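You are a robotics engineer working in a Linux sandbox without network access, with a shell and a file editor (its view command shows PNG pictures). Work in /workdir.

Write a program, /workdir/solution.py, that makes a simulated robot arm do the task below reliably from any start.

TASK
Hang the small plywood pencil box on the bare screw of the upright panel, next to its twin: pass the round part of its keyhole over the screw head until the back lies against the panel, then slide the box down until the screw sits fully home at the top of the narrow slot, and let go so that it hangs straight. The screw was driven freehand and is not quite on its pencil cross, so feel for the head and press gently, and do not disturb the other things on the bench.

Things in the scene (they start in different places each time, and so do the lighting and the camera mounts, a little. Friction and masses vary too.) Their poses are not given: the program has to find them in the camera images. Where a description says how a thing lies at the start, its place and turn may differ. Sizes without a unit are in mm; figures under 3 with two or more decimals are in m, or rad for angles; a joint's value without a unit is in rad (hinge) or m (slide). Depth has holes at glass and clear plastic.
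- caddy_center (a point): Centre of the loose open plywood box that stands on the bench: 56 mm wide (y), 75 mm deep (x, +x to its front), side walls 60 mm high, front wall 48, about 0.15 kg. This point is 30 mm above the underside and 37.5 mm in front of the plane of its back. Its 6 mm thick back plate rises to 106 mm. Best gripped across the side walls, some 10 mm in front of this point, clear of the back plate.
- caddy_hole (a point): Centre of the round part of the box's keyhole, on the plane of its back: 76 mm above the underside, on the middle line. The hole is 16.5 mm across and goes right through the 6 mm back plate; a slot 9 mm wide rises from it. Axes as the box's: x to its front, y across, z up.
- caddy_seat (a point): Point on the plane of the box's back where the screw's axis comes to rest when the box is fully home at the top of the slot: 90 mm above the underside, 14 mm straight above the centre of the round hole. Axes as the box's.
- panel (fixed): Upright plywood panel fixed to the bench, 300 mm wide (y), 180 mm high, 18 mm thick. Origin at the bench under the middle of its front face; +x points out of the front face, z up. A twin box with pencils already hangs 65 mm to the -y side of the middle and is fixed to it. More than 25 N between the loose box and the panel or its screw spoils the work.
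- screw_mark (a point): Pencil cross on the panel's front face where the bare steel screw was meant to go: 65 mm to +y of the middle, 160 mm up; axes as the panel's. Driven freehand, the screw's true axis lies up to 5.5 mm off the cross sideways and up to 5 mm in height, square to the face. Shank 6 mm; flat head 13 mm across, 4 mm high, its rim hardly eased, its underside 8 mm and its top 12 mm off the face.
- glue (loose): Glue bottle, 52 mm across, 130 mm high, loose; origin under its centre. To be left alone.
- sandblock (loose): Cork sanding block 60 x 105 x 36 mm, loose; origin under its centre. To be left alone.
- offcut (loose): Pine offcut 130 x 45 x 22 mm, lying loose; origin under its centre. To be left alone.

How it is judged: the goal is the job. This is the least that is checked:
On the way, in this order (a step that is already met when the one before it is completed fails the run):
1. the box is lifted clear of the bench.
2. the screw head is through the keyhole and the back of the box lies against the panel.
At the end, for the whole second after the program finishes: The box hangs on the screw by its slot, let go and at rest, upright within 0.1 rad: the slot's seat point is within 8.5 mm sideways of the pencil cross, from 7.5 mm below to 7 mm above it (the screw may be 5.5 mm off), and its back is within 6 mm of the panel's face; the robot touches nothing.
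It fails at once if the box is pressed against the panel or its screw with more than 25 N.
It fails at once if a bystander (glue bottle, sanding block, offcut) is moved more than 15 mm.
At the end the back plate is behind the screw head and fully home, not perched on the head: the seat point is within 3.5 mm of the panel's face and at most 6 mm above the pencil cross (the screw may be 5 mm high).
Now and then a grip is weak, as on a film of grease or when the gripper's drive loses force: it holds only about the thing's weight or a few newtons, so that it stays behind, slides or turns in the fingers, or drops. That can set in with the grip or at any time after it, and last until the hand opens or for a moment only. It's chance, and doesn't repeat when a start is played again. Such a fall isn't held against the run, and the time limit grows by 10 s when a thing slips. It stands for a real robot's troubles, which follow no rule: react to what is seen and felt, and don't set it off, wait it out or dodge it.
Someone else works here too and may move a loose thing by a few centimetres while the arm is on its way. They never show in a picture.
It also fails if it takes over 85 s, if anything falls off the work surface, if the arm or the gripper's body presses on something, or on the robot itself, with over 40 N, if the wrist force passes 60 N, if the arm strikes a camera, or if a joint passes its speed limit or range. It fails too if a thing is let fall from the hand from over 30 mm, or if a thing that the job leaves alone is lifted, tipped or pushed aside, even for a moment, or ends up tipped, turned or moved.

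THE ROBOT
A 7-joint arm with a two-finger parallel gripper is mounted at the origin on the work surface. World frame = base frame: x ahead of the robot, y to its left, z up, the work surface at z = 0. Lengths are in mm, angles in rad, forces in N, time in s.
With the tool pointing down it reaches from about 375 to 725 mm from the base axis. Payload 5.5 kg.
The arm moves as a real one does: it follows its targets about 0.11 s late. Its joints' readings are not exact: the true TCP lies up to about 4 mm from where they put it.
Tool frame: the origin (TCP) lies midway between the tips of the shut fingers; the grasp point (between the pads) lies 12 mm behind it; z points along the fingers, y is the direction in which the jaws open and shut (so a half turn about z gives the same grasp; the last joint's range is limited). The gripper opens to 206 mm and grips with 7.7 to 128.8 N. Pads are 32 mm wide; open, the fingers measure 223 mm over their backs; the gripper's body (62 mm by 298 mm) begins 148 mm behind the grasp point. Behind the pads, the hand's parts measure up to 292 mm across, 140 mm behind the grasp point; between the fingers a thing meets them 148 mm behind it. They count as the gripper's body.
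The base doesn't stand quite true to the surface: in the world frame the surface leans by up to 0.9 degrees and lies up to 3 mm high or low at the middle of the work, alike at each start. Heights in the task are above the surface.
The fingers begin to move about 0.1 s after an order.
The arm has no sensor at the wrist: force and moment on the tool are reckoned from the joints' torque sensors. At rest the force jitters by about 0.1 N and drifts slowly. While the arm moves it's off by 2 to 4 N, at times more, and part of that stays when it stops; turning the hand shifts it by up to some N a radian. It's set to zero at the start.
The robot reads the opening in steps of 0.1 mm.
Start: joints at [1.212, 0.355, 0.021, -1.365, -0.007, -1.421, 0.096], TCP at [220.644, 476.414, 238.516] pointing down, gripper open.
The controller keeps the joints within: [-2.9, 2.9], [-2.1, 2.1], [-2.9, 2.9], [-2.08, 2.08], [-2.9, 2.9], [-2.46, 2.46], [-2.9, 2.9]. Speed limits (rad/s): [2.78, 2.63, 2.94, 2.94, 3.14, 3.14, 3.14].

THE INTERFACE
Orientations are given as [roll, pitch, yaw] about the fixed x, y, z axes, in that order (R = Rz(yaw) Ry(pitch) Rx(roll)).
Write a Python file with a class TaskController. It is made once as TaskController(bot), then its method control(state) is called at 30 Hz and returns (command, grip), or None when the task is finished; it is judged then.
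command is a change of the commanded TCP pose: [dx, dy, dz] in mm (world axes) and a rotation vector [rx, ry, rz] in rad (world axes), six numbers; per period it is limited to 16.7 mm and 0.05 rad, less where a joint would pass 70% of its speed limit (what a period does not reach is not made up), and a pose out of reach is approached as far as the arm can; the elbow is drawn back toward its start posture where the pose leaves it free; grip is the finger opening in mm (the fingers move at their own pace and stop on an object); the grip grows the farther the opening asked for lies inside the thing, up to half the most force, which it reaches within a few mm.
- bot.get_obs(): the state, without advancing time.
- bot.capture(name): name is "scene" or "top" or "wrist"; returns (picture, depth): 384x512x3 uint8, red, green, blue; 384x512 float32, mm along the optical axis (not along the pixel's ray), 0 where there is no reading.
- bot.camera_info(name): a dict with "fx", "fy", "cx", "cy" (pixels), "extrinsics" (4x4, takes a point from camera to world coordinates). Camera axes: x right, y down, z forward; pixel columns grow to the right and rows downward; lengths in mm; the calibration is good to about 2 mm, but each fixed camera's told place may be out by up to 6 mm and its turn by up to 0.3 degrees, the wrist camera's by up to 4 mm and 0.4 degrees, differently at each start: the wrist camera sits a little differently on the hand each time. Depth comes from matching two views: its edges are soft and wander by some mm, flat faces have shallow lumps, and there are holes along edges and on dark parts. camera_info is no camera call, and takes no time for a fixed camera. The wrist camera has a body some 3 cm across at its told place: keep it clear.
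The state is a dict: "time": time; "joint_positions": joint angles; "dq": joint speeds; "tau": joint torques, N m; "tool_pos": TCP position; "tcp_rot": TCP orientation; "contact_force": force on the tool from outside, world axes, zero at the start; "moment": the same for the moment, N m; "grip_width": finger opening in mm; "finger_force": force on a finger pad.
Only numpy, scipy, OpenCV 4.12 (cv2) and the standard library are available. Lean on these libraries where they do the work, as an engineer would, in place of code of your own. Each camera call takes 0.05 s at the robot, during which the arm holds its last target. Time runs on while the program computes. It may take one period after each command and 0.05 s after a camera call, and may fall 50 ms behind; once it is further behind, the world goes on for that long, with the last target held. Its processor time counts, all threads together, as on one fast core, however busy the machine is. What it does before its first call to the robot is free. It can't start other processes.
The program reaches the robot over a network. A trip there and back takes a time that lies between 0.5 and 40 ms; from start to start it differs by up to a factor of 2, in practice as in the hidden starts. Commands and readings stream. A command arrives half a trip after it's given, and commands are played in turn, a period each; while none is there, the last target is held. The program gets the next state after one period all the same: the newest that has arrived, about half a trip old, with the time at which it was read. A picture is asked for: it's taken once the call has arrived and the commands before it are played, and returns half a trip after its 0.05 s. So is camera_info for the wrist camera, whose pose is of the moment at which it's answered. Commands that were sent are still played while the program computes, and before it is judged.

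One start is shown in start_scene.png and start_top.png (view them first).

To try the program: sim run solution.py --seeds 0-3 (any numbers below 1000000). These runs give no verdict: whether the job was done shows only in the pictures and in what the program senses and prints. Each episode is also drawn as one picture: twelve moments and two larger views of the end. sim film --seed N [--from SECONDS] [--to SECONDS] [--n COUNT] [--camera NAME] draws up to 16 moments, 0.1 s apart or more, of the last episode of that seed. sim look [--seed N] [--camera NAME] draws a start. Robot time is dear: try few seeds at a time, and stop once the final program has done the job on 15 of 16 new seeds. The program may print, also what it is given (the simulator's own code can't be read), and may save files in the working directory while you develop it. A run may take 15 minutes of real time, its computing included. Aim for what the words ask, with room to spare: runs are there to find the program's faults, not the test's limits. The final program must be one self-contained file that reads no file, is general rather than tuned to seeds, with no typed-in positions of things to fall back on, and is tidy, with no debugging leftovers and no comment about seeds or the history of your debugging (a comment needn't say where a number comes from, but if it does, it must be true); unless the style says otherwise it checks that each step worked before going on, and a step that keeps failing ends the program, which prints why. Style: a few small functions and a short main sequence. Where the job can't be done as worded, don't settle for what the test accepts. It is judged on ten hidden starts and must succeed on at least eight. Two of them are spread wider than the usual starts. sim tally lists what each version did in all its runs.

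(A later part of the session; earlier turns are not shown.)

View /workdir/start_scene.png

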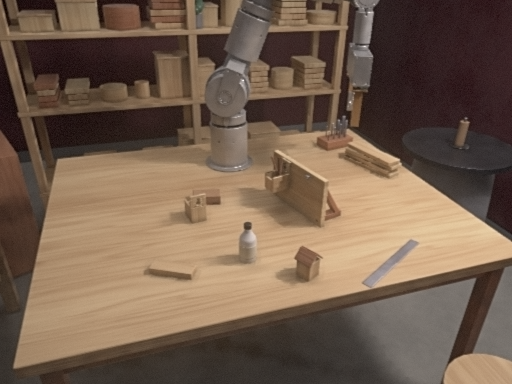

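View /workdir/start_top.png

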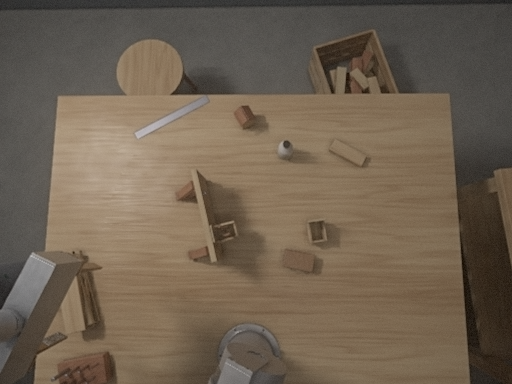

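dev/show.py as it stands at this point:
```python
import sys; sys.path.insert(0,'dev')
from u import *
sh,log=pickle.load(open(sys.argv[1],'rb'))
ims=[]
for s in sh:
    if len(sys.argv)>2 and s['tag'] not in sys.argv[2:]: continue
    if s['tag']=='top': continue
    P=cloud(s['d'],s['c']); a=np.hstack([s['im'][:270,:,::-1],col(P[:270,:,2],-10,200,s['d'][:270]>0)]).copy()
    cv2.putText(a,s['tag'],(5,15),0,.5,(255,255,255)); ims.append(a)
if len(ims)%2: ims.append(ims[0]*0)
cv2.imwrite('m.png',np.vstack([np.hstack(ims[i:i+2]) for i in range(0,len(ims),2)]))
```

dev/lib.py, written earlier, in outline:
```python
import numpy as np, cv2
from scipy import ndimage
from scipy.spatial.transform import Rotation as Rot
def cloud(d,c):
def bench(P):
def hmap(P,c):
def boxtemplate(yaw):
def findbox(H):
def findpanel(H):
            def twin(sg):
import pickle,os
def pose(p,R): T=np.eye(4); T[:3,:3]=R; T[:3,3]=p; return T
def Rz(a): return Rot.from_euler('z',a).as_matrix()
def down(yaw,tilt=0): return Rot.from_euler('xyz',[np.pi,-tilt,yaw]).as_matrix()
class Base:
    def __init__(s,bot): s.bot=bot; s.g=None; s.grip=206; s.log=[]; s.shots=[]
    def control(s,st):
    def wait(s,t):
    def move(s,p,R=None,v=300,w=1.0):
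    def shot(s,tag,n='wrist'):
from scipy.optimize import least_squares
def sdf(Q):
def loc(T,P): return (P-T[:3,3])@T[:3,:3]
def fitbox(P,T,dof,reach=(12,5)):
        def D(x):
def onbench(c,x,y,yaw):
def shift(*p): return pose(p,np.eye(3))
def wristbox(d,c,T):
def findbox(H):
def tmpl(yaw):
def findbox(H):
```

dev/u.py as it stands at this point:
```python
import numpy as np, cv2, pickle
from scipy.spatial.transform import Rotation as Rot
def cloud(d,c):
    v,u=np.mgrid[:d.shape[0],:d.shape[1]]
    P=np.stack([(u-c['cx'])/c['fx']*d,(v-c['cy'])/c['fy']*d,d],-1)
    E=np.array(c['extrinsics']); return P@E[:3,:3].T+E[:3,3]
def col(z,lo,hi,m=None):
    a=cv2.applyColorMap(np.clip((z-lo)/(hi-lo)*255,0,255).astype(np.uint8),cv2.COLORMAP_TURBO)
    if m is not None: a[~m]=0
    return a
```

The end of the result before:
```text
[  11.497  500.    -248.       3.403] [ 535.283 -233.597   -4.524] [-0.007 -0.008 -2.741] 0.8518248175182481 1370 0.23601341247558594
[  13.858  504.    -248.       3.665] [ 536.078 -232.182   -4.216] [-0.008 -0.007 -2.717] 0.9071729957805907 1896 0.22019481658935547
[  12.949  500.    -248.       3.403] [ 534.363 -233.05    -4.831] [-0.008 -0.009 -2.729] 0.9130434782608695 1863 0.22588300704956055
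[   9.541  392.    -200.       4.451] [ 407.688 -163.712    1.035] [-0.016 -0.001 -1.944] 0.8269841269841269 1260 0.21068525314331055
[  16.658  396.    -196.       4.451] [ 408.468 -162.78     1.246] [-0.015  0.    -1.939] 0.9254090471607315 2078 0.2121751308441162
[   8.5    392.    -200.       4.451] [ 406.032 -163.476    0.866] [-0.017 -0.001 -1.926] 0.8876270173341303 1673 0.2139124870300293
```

```bash
cd /workdir; sim run dev/probe2.py --seeds 2 && python3 dev/show.py dev/p2_0.pkl box2 pre grip lift front low hi touch
```

View /workdir/m.png

```text
seed 2: ran (40.44 s, 0.59 s of it while the program computed)
  peaks (forces smoothed over 0.04 s; joint_speed as a share of its limit): {'wrist_N': 9.01, 'joint_speed': 0.43}; upsets: ['caddy was moved 19 mm at 7.6 s']
  printed:
    top 0.0 [0. 0. 0.] [ 1.21  0.36  0.02 -1.37 -0.01 -1.42  0.1 ] [0. 0. 0.]
    [515.99825987 233.28119988] -1.7554200291531803 (np.float32(13.179013), np.float64(500.0), np.float64(-236.0), np.float64(3.665191429188092))
    tilt 5.42 [0.21 0.38 0.42] [-0.19  0.52  0.08 -1.6   0.54 -1.05 -1.79] [2.  0.6 1.1]
    tilt 5.42 [0.21 0.38 0.42] [-0.19  0.52  0.08 -1.6   0.54 -1.05 -1.79] [2.  0.6 1.1]
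    tilt 5.42 [0.21 0.38 0.42] [-0.19  0.52  0.08 -1.6   0.54 -1.05 -1.79] [2.  0.6 1.1]
    box 9.27 [-0.09  0.52  0.39] [-0.31  0.48 -0.14 -1.46  0.07 -1.21 -0.99] [ 0.6 -1.9 -1. ]
    [ 535.1945629  -233.1307183    -4.49011503] 0.862093352192362 1414
    box2 10.46 [ 1.35 -0.04  0.33] [-0.32  0.54 -0.11 -1.44  0.06 -1.17 -0.86] [-1.  -1.5 -1.1]
    [ 535.20116379 -232.75051237   -3.73637791] 0.9007832898172323 1915
    pre 13.14 [0.14 0.36 0.24] [-0.35  0.62 -0.05 -1.58  0.04 -0.96 -0.83] [-0.1 -1.8 -0.1]
    grip 14.22 [0.2  0.35 0.38] [-0.36  0.61 -0.04 -1.58  0.03 -0.96 -0.82] [-0.2 -1.6 -2.4]
    55.854 64.1611111164093
    lift 16.02 [0.88 0.09 0.44] [-0.38  0.48 -0.01 -1.43  0.   -1.24 -0.8 ] [-0.9 -0.2 -1.4]
    front 20.83 [1.02 0.66 0.41] [ 0.26  0.54  0.11 -1.42 -0.06 -1.19 -1.01] [-0.4  0.3 -2.5]
    front 20.83 [1.02 0.66 0.41] [ 0.26  0.54  0.11 -1.42 -0.06 -1.19 -1.01] [-0.4  0.3 -2.5]
    front 20.83 [1.02 0.66 0.41] [ 0.26  0.54  0.11 -1.42 -0.06 -1.19 -1.01] [-0.4  0.3 -2.5]
    low 22.98 [0.24 0.37 0.35] [ 0.29  0.57  0.07 -1.45 -0.04 -1.13 -1.03] [ 0.3 -1.7 -1.7]
    low 22.98 [0.24 0.37 0.35] [ 0.29  0.57  0.07 -1.45 -0.04 -1.13 -1.03] [ 0.3 -1.7 -1.7]
    hi 25.68 [0.39 0.7  0.98] [ 0.3   0.54  0.06 -1.36 -0.03 -1.25 -1.02] [ 0.4 -1.4 -2.1]
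    contact 26.9917
    touch 28.49 [-0.17 -1.2   0.36] [ 0.31  0.55  0.06 -1.35 -0.03 -1.25 -1.01] [-2.3 -9.5 -0.2]
    off 31.07 [ 0.18 -0.16  0.45] [ 0.3   0.54  0.05 -1.36 -0.02 -1.25 -1.03] [-0.5 -0.7 -1.8]
    saved 0
seed 2 drawn, picture: /workdir/pics/film_20_2.png
1 run
```

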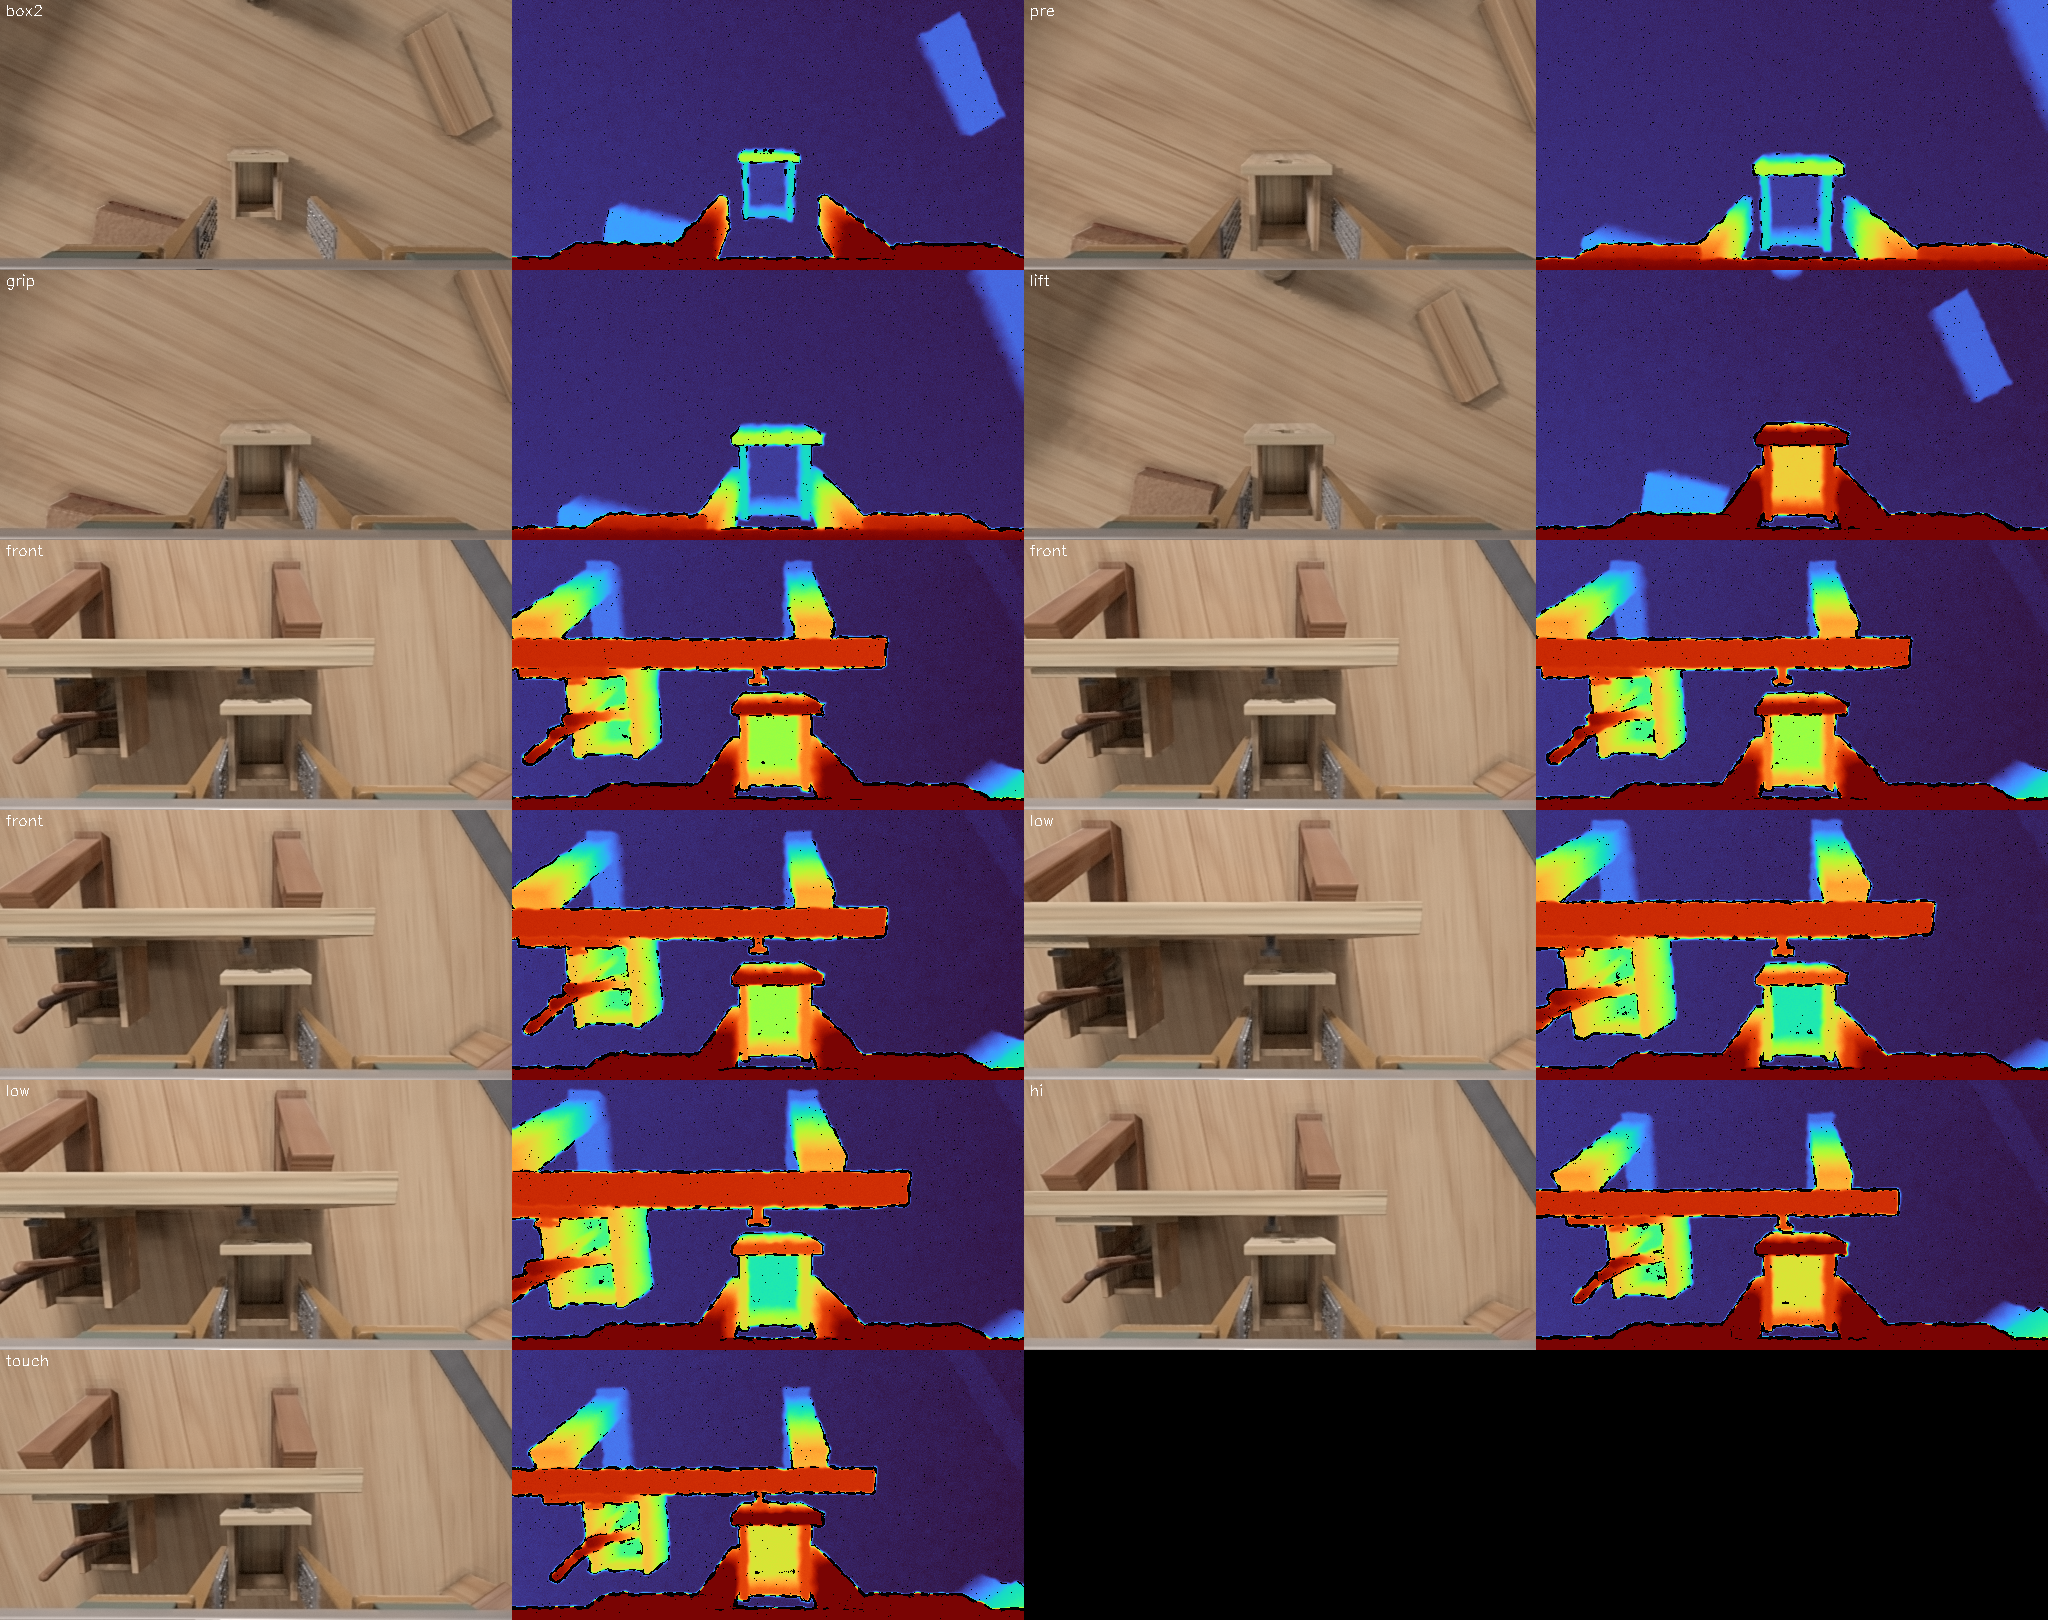

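```bash
cd /workdir; cat > dev/plot.py <<'E'
import numpy as np, cv2
def plot(t,series,fn='m.png',W=1600,h=220):
    out=[]
    for name,ys in series:
        im=np.full((h,W,3),255,np.uint8); ys=np.atleast_2d(np.array(ys)); lo,hi=ys.min()-.1,ys.max()+.1
        X=lambda t_:(60+(t_-t[0])/(t[-1]-t[0])*(W-70)); Y=lambda y:(h-15-(y-lo)/(hi-lo)*(h-30))
        for s in range(int(t[0])+1,int(t[-1])+1): cv2.line(im,(int(X(s)),0),(int(X(s)),h),(225,)*3); cv2.putText(im,str(s),(int(X(s)),h-2),0,.4,(0,0,0))
        st=[s for s in (.1,.2,.5,1,2,5,10,20,50,100,200) if (hi-lo)/s<11][0]
        for v in np.arange(np.ceil(lo/st)*st,hi,st): cv2.line(im,(50,int(Y(v))),(W,int(Y(v))),(225,)*3); cv2.putText(im,f'{v:.1f}',(2,int(Y(v))+4),0,.4,(0,0,0))
        for y,c in zip(ys,[(0,0,220),(0,160,0),(220,0,0),(0,0,0)]): cv2.polylines(im,[np.c_[X(t),Y(y)].astype(np.int32)],0,c,1,16)
        cv2.putText(im,name,(70,15),0,.5,(0,0,0)); out.append(im)
    cv2.imwrite(fn,np.vstack(out))
E
cat > dev/a3.py <<'E'
import sys; sys.path.insert(0,'dev')
from lib import *
from plot import plot
from u import col
np.set_printoptions(precision=2,suppress=True,linewidth=200)
sh,log=pickle.load(open('dev/p2_0.pkl','rb')); Pn=sh[-1]['Pn']
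L=[l for l in log if l[0]['time']>24.5]
t=np.array([l[0]['time'] for l in L]); p=loc(Pn,np.array([l[0]['tool_pos'] for l in L])); c=loc(Pn,np.array([l[1][:3,3] for l in L])); f=np.array([l[0]['contact_force'] for l in L])@Pn[:3,:3]; m=np.array([l[0]['moment'] for l in L])@Pn[:3,:3]
plot(t,[('xyz'[i],[p[:,i],c[:,i]]) for i in range(3)]+[('F',f.T),('M',m.T)],'p.png')
ims=[]
for s in sh:
    if s['tag'] in('grip','lift','front','low','hi','touch'):
        P=cloud(s['d'],s['c']); E=s['c']['extrinsics']; T=E@np.linalg.inv(np.linalg.inv(sh[1]['T'])@sh[1]['c']['extrinsics'])
        Q=loc(T,P[s['d']>0]); G=pose([47.5,0,30],np.diag([-1.,1,-1])); B0=np.linalg.inv(G)
        Qb=loc(B0,Q); Q=Q[(Qb[:,0]>-8)&((Qb[:,0]<22)|(abs(Qb[:,1])<24))]
        B,q,n=fitbox(Q,B0,[0,1,2,3,4,5],(8,4)); D=G@B
        B2,q2,n=fitbox(Q,B0,[0,1,2],(8,4)); D2=G@B2
        Qb=loc(B0,Q); top=Qb[(Qb[:,2]>101)&(Qb[:,2]<115)&(Qb[:,0]<12)&(abs(Qb[:,1])<36)]
        fl=Qb[(abs(Qb[:,0]-35)<15)&(abs(Qb[:,1])<12)]
        print(s['tag'],(D@[0,0,76,1])[:3],np.degrees(Rot.from_matrix(D[:3,:3]).as_rotvec()),round(q,2),D2[:3,3],round(q2,2),'top',top.mean(0),np.median(top[:,2]).round(2),'floor',np.median(fl[:,2]).round(2))
        W=loc(Pn,P); k=(abs(W[...,0]-14)<5)&(abs(W[...,1]-60)<15)&(abs(W[...,2]-165)<12)&(s['d']>0)
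        if k.sum():
            pt=W[(abs(W[...,0]+6)<15)&(abs(W[...,1]-60)<45)&(W[...,2]>177)&(W[...,2]<190)&(s['d']>0)]
            print('     screw',W[k].mean(0),np.percentile(W[k][:,2],[50,80,95]),k.sum(),'ptop',np.median(pt,0), 'box',loc(Pn,(T@B0@np.r_[top.mean(0),1])[:3]))
        if s['tag'] in ('front','low'):
            sl=np.s_[115:260,205:325]; ims.append(cv2.resize(np.vstack([s['im'][sl][...,::-1],col(W[...,2],120,200,s['d']>0)[sl]]),None,fx=3.4,fy=3.4,interpolation=0))
    if s['tag']=='tilt':
        P=loc(Pn,cloud(s['d'],s['c'])); m=(abs(P[...,0])<12)&(P[...,1]>-10)&(P[...,1]<130)&(P[...,2]>30)&(P[...,2]<140)&(s['d']>0)
        Q=P[m]; c=np.linalg.lstsq(np.c_[Q[:,1:],np.ones(len(Q))],Q[:,0],rcond=None)[0]
        X=P[...,0]-P[...,1:]@c[:2]-c[2]; h=(X>10.5)&(X<16)&(abs(P[...,1]-65)<20)&(abs(P[...,2]-160)<20); print(c*[1000,1000,1],' head',P[h].mean(0),h.sum(),np.median(P[(abs(X+9)<5)&(abs(P[...,1]-60)<45)&(P[...,2]>170)][:,2]))
cv2.imwrite('m.png',np.hstack(ims))
E
python3 dev/a3.py
```

View /workdir/p.png

View /workdir/m.png

```text
[-2.96 -0.69  4.86]  head [ 16.53  57.09 155.84] 131 172.08951105872276
[-3.04  2.27  4.56]  head [ 16.77  56.73 155.93] 129 172.13187633567304
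[-2.26  2.54  4.54]  head [ 16.6   56.49 155.42] 119 172.12941081254775
grip [ 1.37  1.68 75.51] [-0.01  0.24  0.46] 0.94 [ 1.29  1.96 -0.66] 0.93 top [  3.58   2.08 104.82] 105.07 floor 230.98
lift [ 1.33  1.28 75.19] [ 0.22 -0.16  0.4 ] 0.97 [ 1.4   1.75 -0.71] 0.98 top [  3.4    2.34 104.81] 105.11 floor 231.05
front [ 1.21  1.44 75.32] [ 0.11 -0.09  0.41] 0.97 [ 1.26  1.79 -0.62] 0.97 top [  3.47   2.01 104.79] 105.17 floor 231.0
     screw [ 14.42  55.11 158.04] [158.52 159.95 161.26] 89 ptop [nan nan nan] box [ 32.87  67.63 189.29]
front [ 1.09  1.54 75.26] [ 0.07 -0.15  0.38] 0.97 [ 1.16  1.89 -0.65] 0.97 top [  3.3    1.67 104.79] 105.1 floor 230.99
     screw [ 14.57  55.17 158.22] [158.32 160.01 160.81] 98 ptop [nan nan nan] box [ 32.87  67.11 189.26]
front [ 1.19  1.28 75.25] [ 0.38 -0.18  0.42] 0.97 [ 1.26  1.79 -0.63] 0.97 top [  3.42   1.74 104.83] 105.1 floor 231.06
     screw [ 14.41  55.03 158.24] [158.16 160.47 161.43] 91 ptop [nan nan nan] box [ 33.02  67.1  189.3 ]
low [ 1.24  1.43 75.31] [ 0.13 -0.08  0.48] 0.97 [ 1.27  1.87 -0.64] 0.97 top [  3.45   2.14 104.78] 105.14 floor 231.01
     screw [ 14.43  55.79 158.86] [158.8  160.89 161.93] 151 ptop [nan nan nan] box [ 33.12  67.31 159.17]
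low [ 1.2   1.12 75.29] [ 0.28 -0.05  0.66] 0.97 [ 1.23  1.76 -0.65] 0.97 top [  3.43   2.6  104.89] 105.15 floor 230.98
     screw [ 14.19  55.49 158.41] [158.59 160.62 161.65] 149 ptop [nan nan nan] box [ 33.11  67.8  159.26]
hi [ 1.35  1.63 75.25] [ 0.1  -0.12  0.21] 0.96 [ 1.38  1.84 -0.67] 0.96 top [  3.39   1.85 104.78] 105.09 floor 231.02
     screw [ 13.97  55.76 157.6 ] [157.54 159.56 161.1 ] 70 ptop [nan nan nan] box [ 26.82  67.08 209.89]
touch [ 1.41  1.45 75.32] [ 0.13 -0.03  0.3 ] 0.96 [ 1.41  1.73 -0.61] 0.96 top [  3.52   2.46 104.97] 105.27 floor 230.96
     screw [ 16.66  57.08 160.95] [160.38 162.66 169.55] 130 ptop [nan nan nan] box [ 21.24  67.63 209.26]
numpy/_core/fromnumeric.py:3860: RuntimeWarning: Mean of empty slice.
  return _methods._mean(a, axis=axis, dtype=dtype,
numpy/_core/_methods.py:136: RuntimeWarning: invalid value encountered in divide
  ret = um.true_divide(
```

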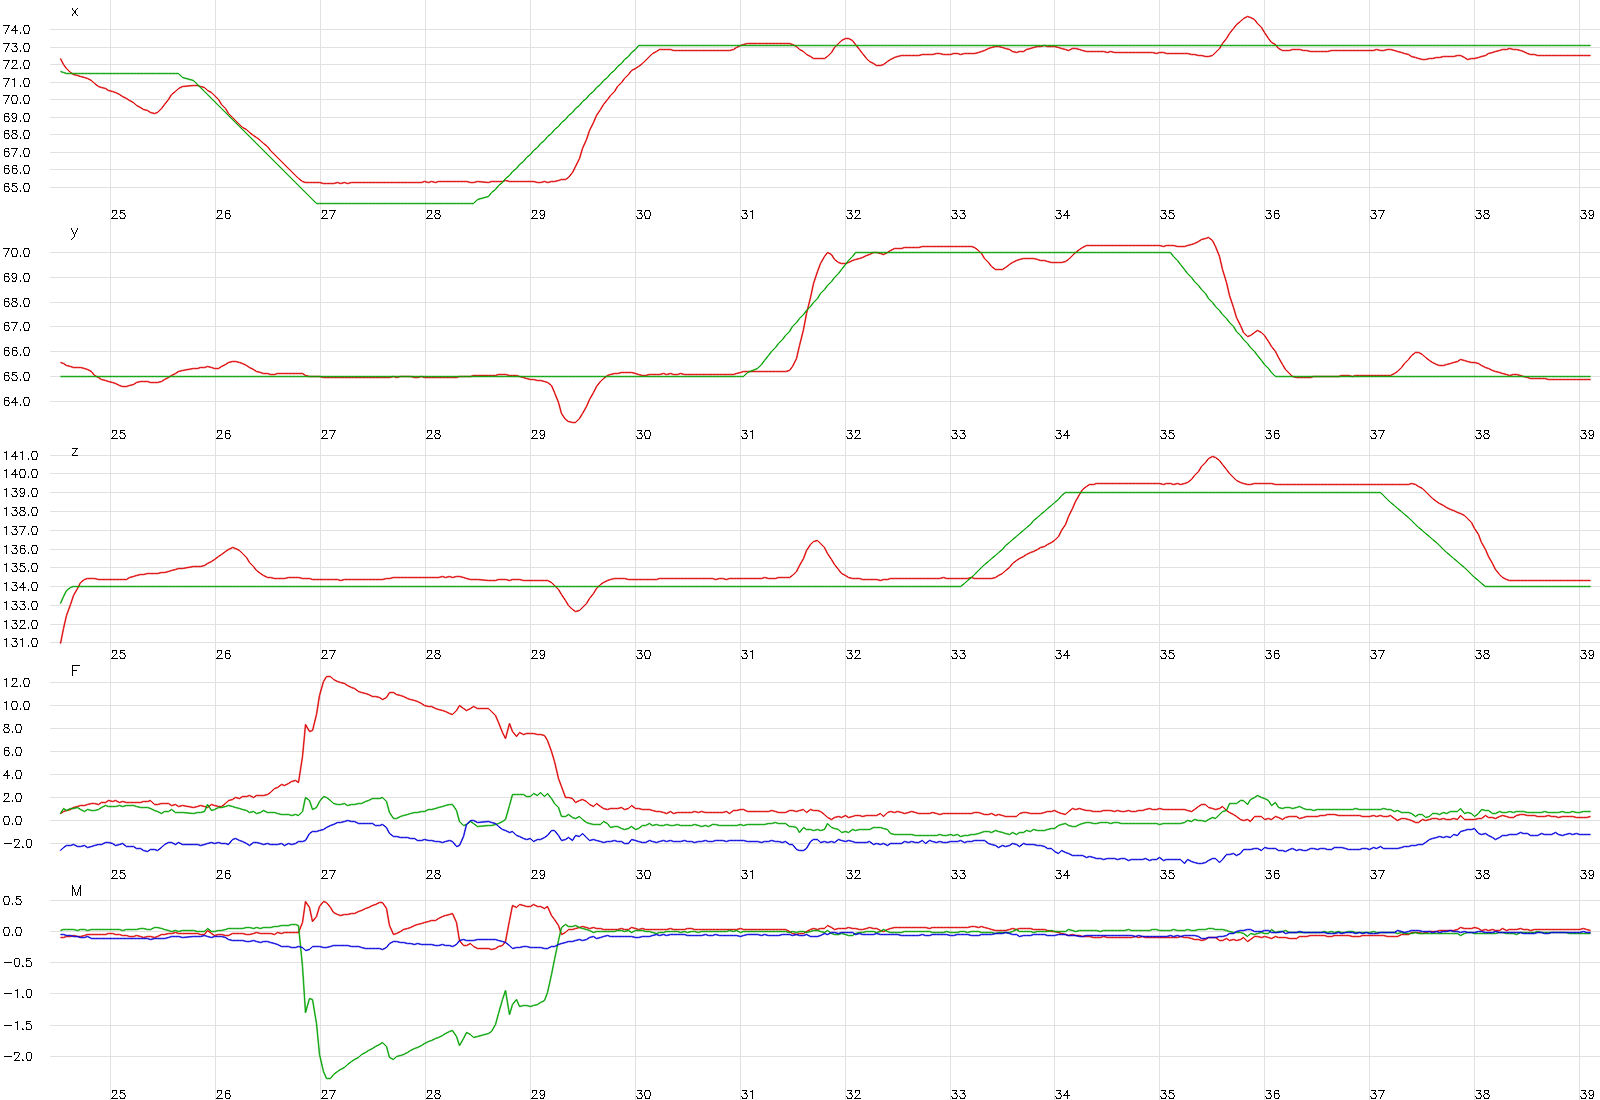

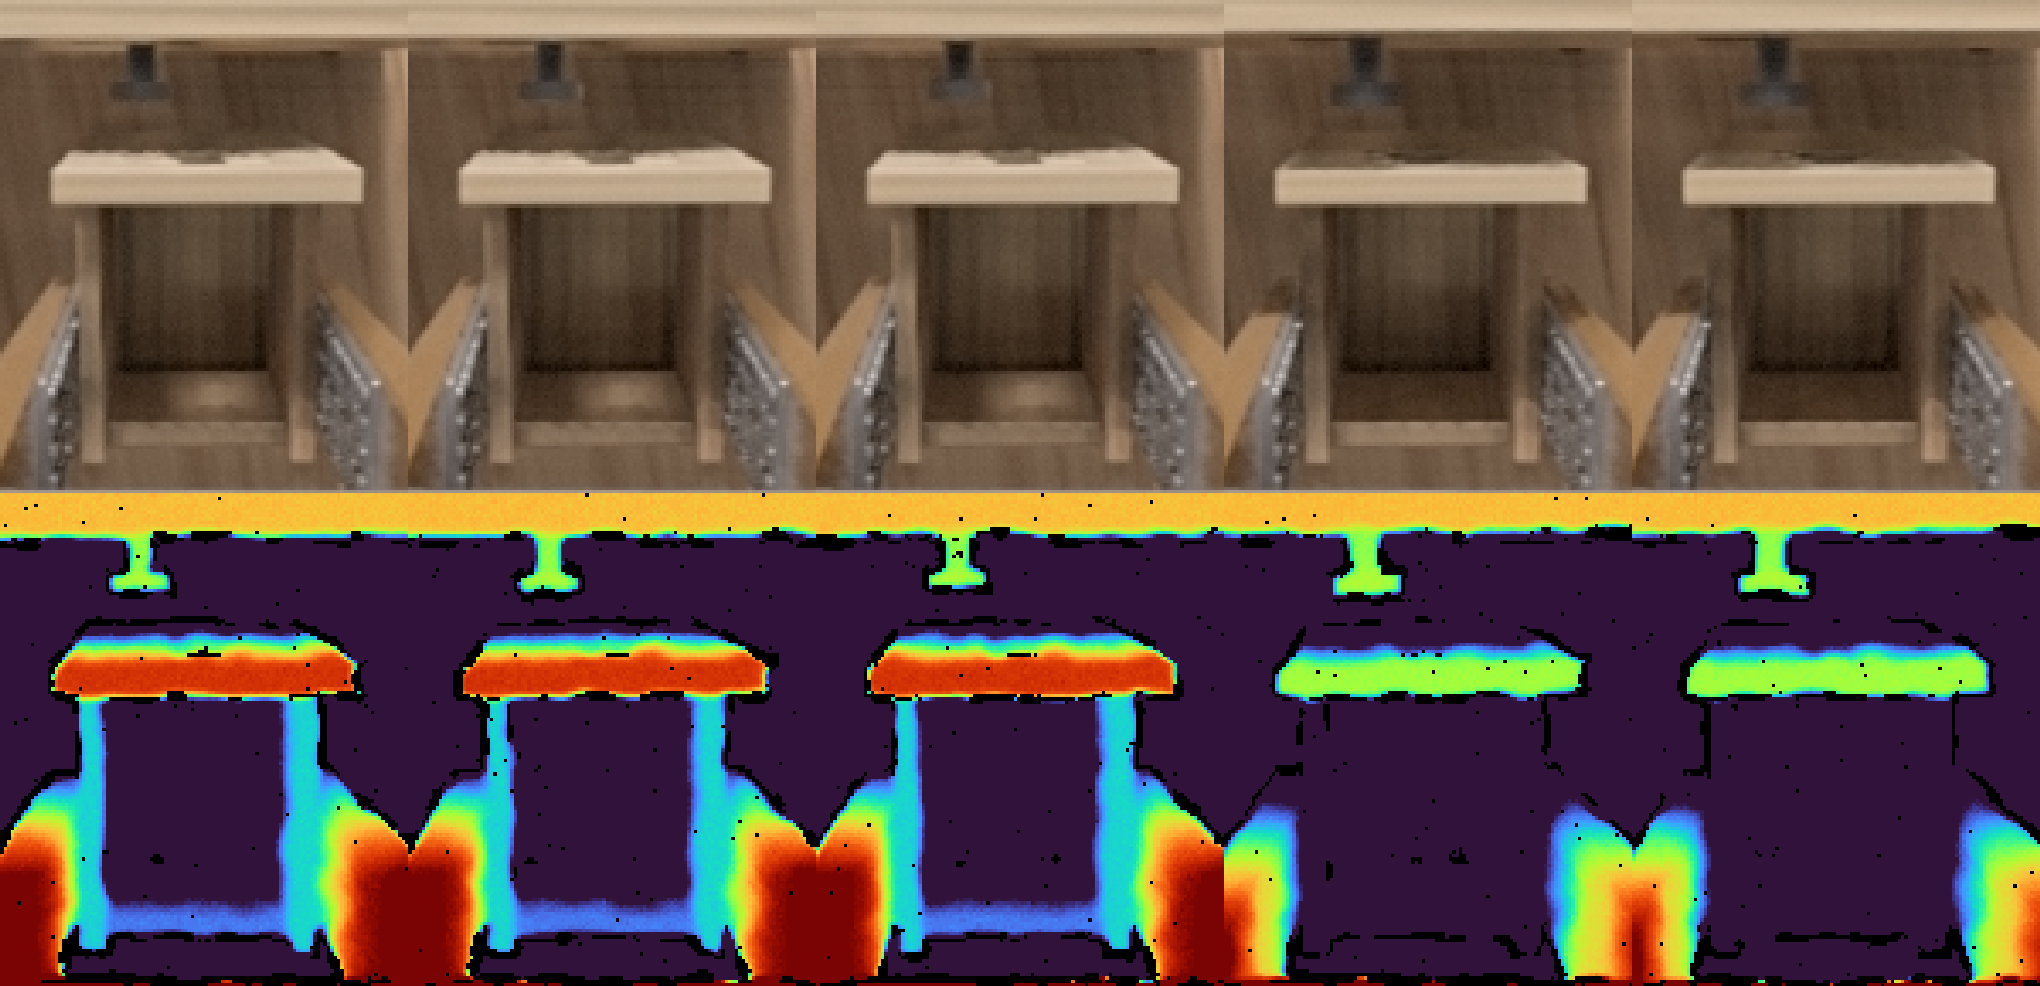

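```bash
cd /workdir; cat > dev/a4.py <<'E'
import sys; sys.path.insert(0,'dev')
from lib import *
from u import col
np.set_printoptions(precision=2,suppress=True,linewidth=200)
def refine_panel(P,Pn):
    b=bench(P); Pn=onbench(b,*Pn[:2,3],np.arctan2(Pn[1,0],Pn[0,0]))
    for reach in (30,12,10.5):
        Q=loc(Pn,P); Q=Q[(abs(Q[:,0]+9)<reach)&(Q[:,1]>-20)&(Q[:,1]<135)&(abs(Q[:,2]-180)<3)]
        k,x=np.polyfit(Q[:,1],Q[:,0],1)
        Pn=Pn@pose([x+9,0,np.median(Q[:,2])-180],Rz(-k))
    return Pn
for f,o,a in (('p2_0',[516,233.3],-1.7554),('p1_0',[516,233.3],-1.7554),('p1_1',[505.3,189.35],-1.451)):
  sh,log=pickle.load(open(f'dev/{f}.pkl','rb'))
  for s in sh:
    if s['tag'][:4] not in('fron','low','hi','tilt'): continue
    P=cloud(s['d'],s['c'])[s['d']>0]; Pn=refine_panel(P,pose([*o,0],Rz(a))); Q=loc(Pn,P)
    if s['tag'] in('tilt','tilt.5','tilt.7'):
        face=np.median(Q[(abs(Q[:,0])<5)&(abs(Q[:,1]-65)<40)&(abs(Q[:,2]-150)<20),0]); h=Q[(Q[:,0]>face+10)&(Q[:,0]<16)&(abs(Q[:,1]-65)<20)&(abs(Q[:,2]-160)<20)]
        E=s['c']['extrinsics']; m=(Pn@np.r_[h.mean(0),1])[:3]; q=loc(E,m); u=q[0]/q[2]*s['c']['fx']+s['c']['cx']; v=q[1]/q[2]*s['c']['fy']+s['c']['cy']
        g=cv2.GaussianBlur(s['im'].astype(np.float32).mean(2),(0,0),1); u0,v0=int(round(u)),int(round(v)); w=cv2.resize(g[v0-3:v0+5,u0-4:u0+5],None,fx=10,fy=10,interpolation=2); i=np.unravel_index(w[10:-10,10:-10].argmin(),(60,70)); vv=v0-3+(i[0]+10.5)/10-.5; uu=u0-4+(i[1]+10.5)/10-.5
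        r=Pn[:3,:3].T@E[:3,:3]@[(uu-s['c']['cx'])/s['c']['fx'],(vv-s['c']['cy'])/s['c']['fy'],1]; c=loc(Pn,E[:3,3]); p=c+r*(face+12-c[0])/r[0]
        print(f,s['tag'],'face',face.round(2),'head',h.mean(0),'rgb',p); continue
    S=Q[(Q[:,0]>3)&(Q[:,0]<14)&(abs(Q[:,1]-65)<22)&(Q[:,2]>150)&(Q[:,2]<174)]
    hd=S[S[:,0]>8]; zt=np.percentile(hd[:,2],80); y=S[(S[:,2]>zt-6)&(S[:,0]>5),1].mean()
    a1=S[(abs(S[:,0]-10)<1.5)&(abs(S[:,1]-y)<3)]; a2=S[(abs(S[:,0]-5)<2)&(abs(S[:,1]-y)<1.5)]
    print(f,s['tag'],'y',y.round(2),'p80',zt.round(2),'head',(np.median(a1[:,2])-6.5).round(2),len(a1),'shank',(np.median(a2[:,2])-3).round(2),len(a2),'xhead',hd[hd[:,2]>zt-4,0].mean().round(2),Pn[:3,3],np.degrees(np.arctan2(Pn[1,0],Pn[0,0])).round(2))
    if s['tag']=='tilt0b':
        pc=Q[(Q[:,1]<0)&(Q[:,0]>5)&(Q[:,2]>176)&(Q[:,2]<230)&(Q[:,0]<120)]; print('pencils',pc.min(0),pc.max(0),np.percentile(pc[:,2],99))
# kinematics
sh,log=pickle.load(open('dev/p2_0.pkl','rb'))
q=np.array([l[0]['joint_positions'] for l in log])[::10]; p=np.array([l[0]['tool_pos'] for l in log])[::10]
def fk(q,x,sg):
    R=np.eye(3); t=np.zeros(3)
    for i,(ax,s_) in enumerate(zip('zyzyzyz',sg)):
        R=R@Rot.from_euler(ax,q[i]*s_).as_matrix()
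        if i%2==0: t=t+R@[0,0,x[i//2]]
    return t
for sg in ([1,1,1,-1,1,-1,1],):
    f=least_squares(lambda x:np.concatenate([fk(a,x,sg)-b for a,b in zip(q,p)]),[300,400,400,400]); print(f.x,abs(f.fun).max())
# hand shape
s=[s for s in sh if s['tag']=='box2'][0]; Q=loc(s['T'],cloud(s['d'],s['c'])[s['d']>0]); Q=Q[Q[:,2]<3]
for z in range(0,-170,-10):
    k=Q[(Q[:,2]<z)&(Q[:,2]>z-10)]
    if len(k)>10: print(z,len(k),np.percentile(k[:,0],[2,98]),np.percentile(abs(k[:,1]),[2,50,98]))
E
python3 dev/a4.py
```

View /workdir/pics/film_20_2.png

```text
p2_0 tilt face -2.88 head [  8.89  55.8  164.03] rgb [  9.12  55.45 162.31]
p2_0 tilt face -2.85 head [  9.    55.34 163.93] rgb [  9.15  55.44 162.33]
p2_0 tilt face -2.72 head [  8.93  55.27 163.68] rgb [  9.28  55.5  162.15]
p2_0 front y 53.61 p80 167.43 head 160.38 26 shank 161.6 23 xhead 8.89 [514.53 225.44  -3.39] -100.25
p2_0 front y 54.01 p80 167.39 head 160.05 26 shank 161.99 30 xhead 9.1 [514.51 225.3   -3.35] -100.18
p2_0 front y 53.77 p80 167.89 head 158.52 16 shank 161.87 16 xhead 8.85 [514.57 225.63  -3.38] -100.29
p2_0 low y 54.69 p80 168.12 head 160.28 35 shank 162.14 30 xhead 9.09 [514.56 225.56  -3.25] -100.35
p2_0 low y 54.46 p80 167.56 head 159.01 20 shank 162.36 30 xhead 8.94 [514.54 225.49  -3.26] -100.33
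p2_0 hi y 54.88 p80 167.35 head 157.87 22 shank 161.51 23 xhead 9.2 [514.63 225.98  -3.42] -100.18
p1_0 tilt.5 face -2.81 head [  8.73  56.79 164.02] rgb [  9.19  56.48 162.27]
p1_0 tilt.7 face -3.03 head [  8.67  54.64 163.7 ] rgb [  8.97  54.74 162.53]
p1_0 tilt0 y 55.34 p80 168.23 head 161.26 29 shank 162.28 31 xhead 9.29 [514.35 224.46  -3.34] -100.26
p1_0 tilt0b y 53.32 p80 167.55 head 161.02 33 shank 161.6 16 xhead 9.51 [514.65 226.06  -3.85] -100.42
pencils [   5.07 -104.    176.01] [ 63.23  -0.54 229.33] 220.69825073644145
p1_1 tilt.5 face -2.3 head [  9.25  60.26 160.76] rgb [  9.7   60.78 159.63]
p1_1 tilt.7 face -3.35 head [  8.26  59.11 160.82] rgb [  8.65  59.75 159.46]
p1_1 tilt0 y 58.37 p80 165.37 head 158.25 36 shank 159.18 25 xhead 9.2 [504.78 193.61   0.22] -83.44
p1_1 tilt0b y 58.2 p80 165.0 head 158.43 41 shank 158.66 30 xhead 9.9 [504.65 194.68   0.44] -83.15
pencils [  5.59 -97.5  176.03] [ 68.36  -0.13 229.09] 223.45255101368602
[181.57 503.32 343.5  367.  ] 48.93820840237065
0 67 [-44.75  11.78] [ 37.78  43.75 103.87]
-10 157 [-40.5   12.14] [22.31 43.03 64.16]
-20 212 [-33.28  11.85] [36.39 43.03 72.56]
-30 256 [-26.5   11.49] [36.26 43.05 70.  ]
-40 276 [-22.76  11.7 ] [36.26 43.15 59.7 ]
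-50 313 [-20.76  11.84] [36.44 43.08 77.63]
-60 333 [-15.61  11.72] [36.63 42.68 61.24]
-70 397 [-13.27  11.57] [37.   42.47 55.36]
-80 692 [-9.1  11.77] [37.5  43.19 52.32]
-90 446 [-6.28 11.51] [39.29 45.63 65.37]
-100 418 [-1.15 11.53] [38.91 45.6  58.12]
-110 515 [ 1.98 11.9 ] [ 35.39  45.59 105.85]
-120 390 [ 6.68 14.76] [ 34.27  46.49 110.92]
-130 218 [10.11 19.45] [  4.92  48.91 107.86]
-140 485 [14.53 23.15] [11.49 59.75 92.79]
-150 2320 [19.74 23.6 ] [24.44 59.93 82.93]
-160 1470 [22.63 26.36] [ 3.07 52.   82.34]
```

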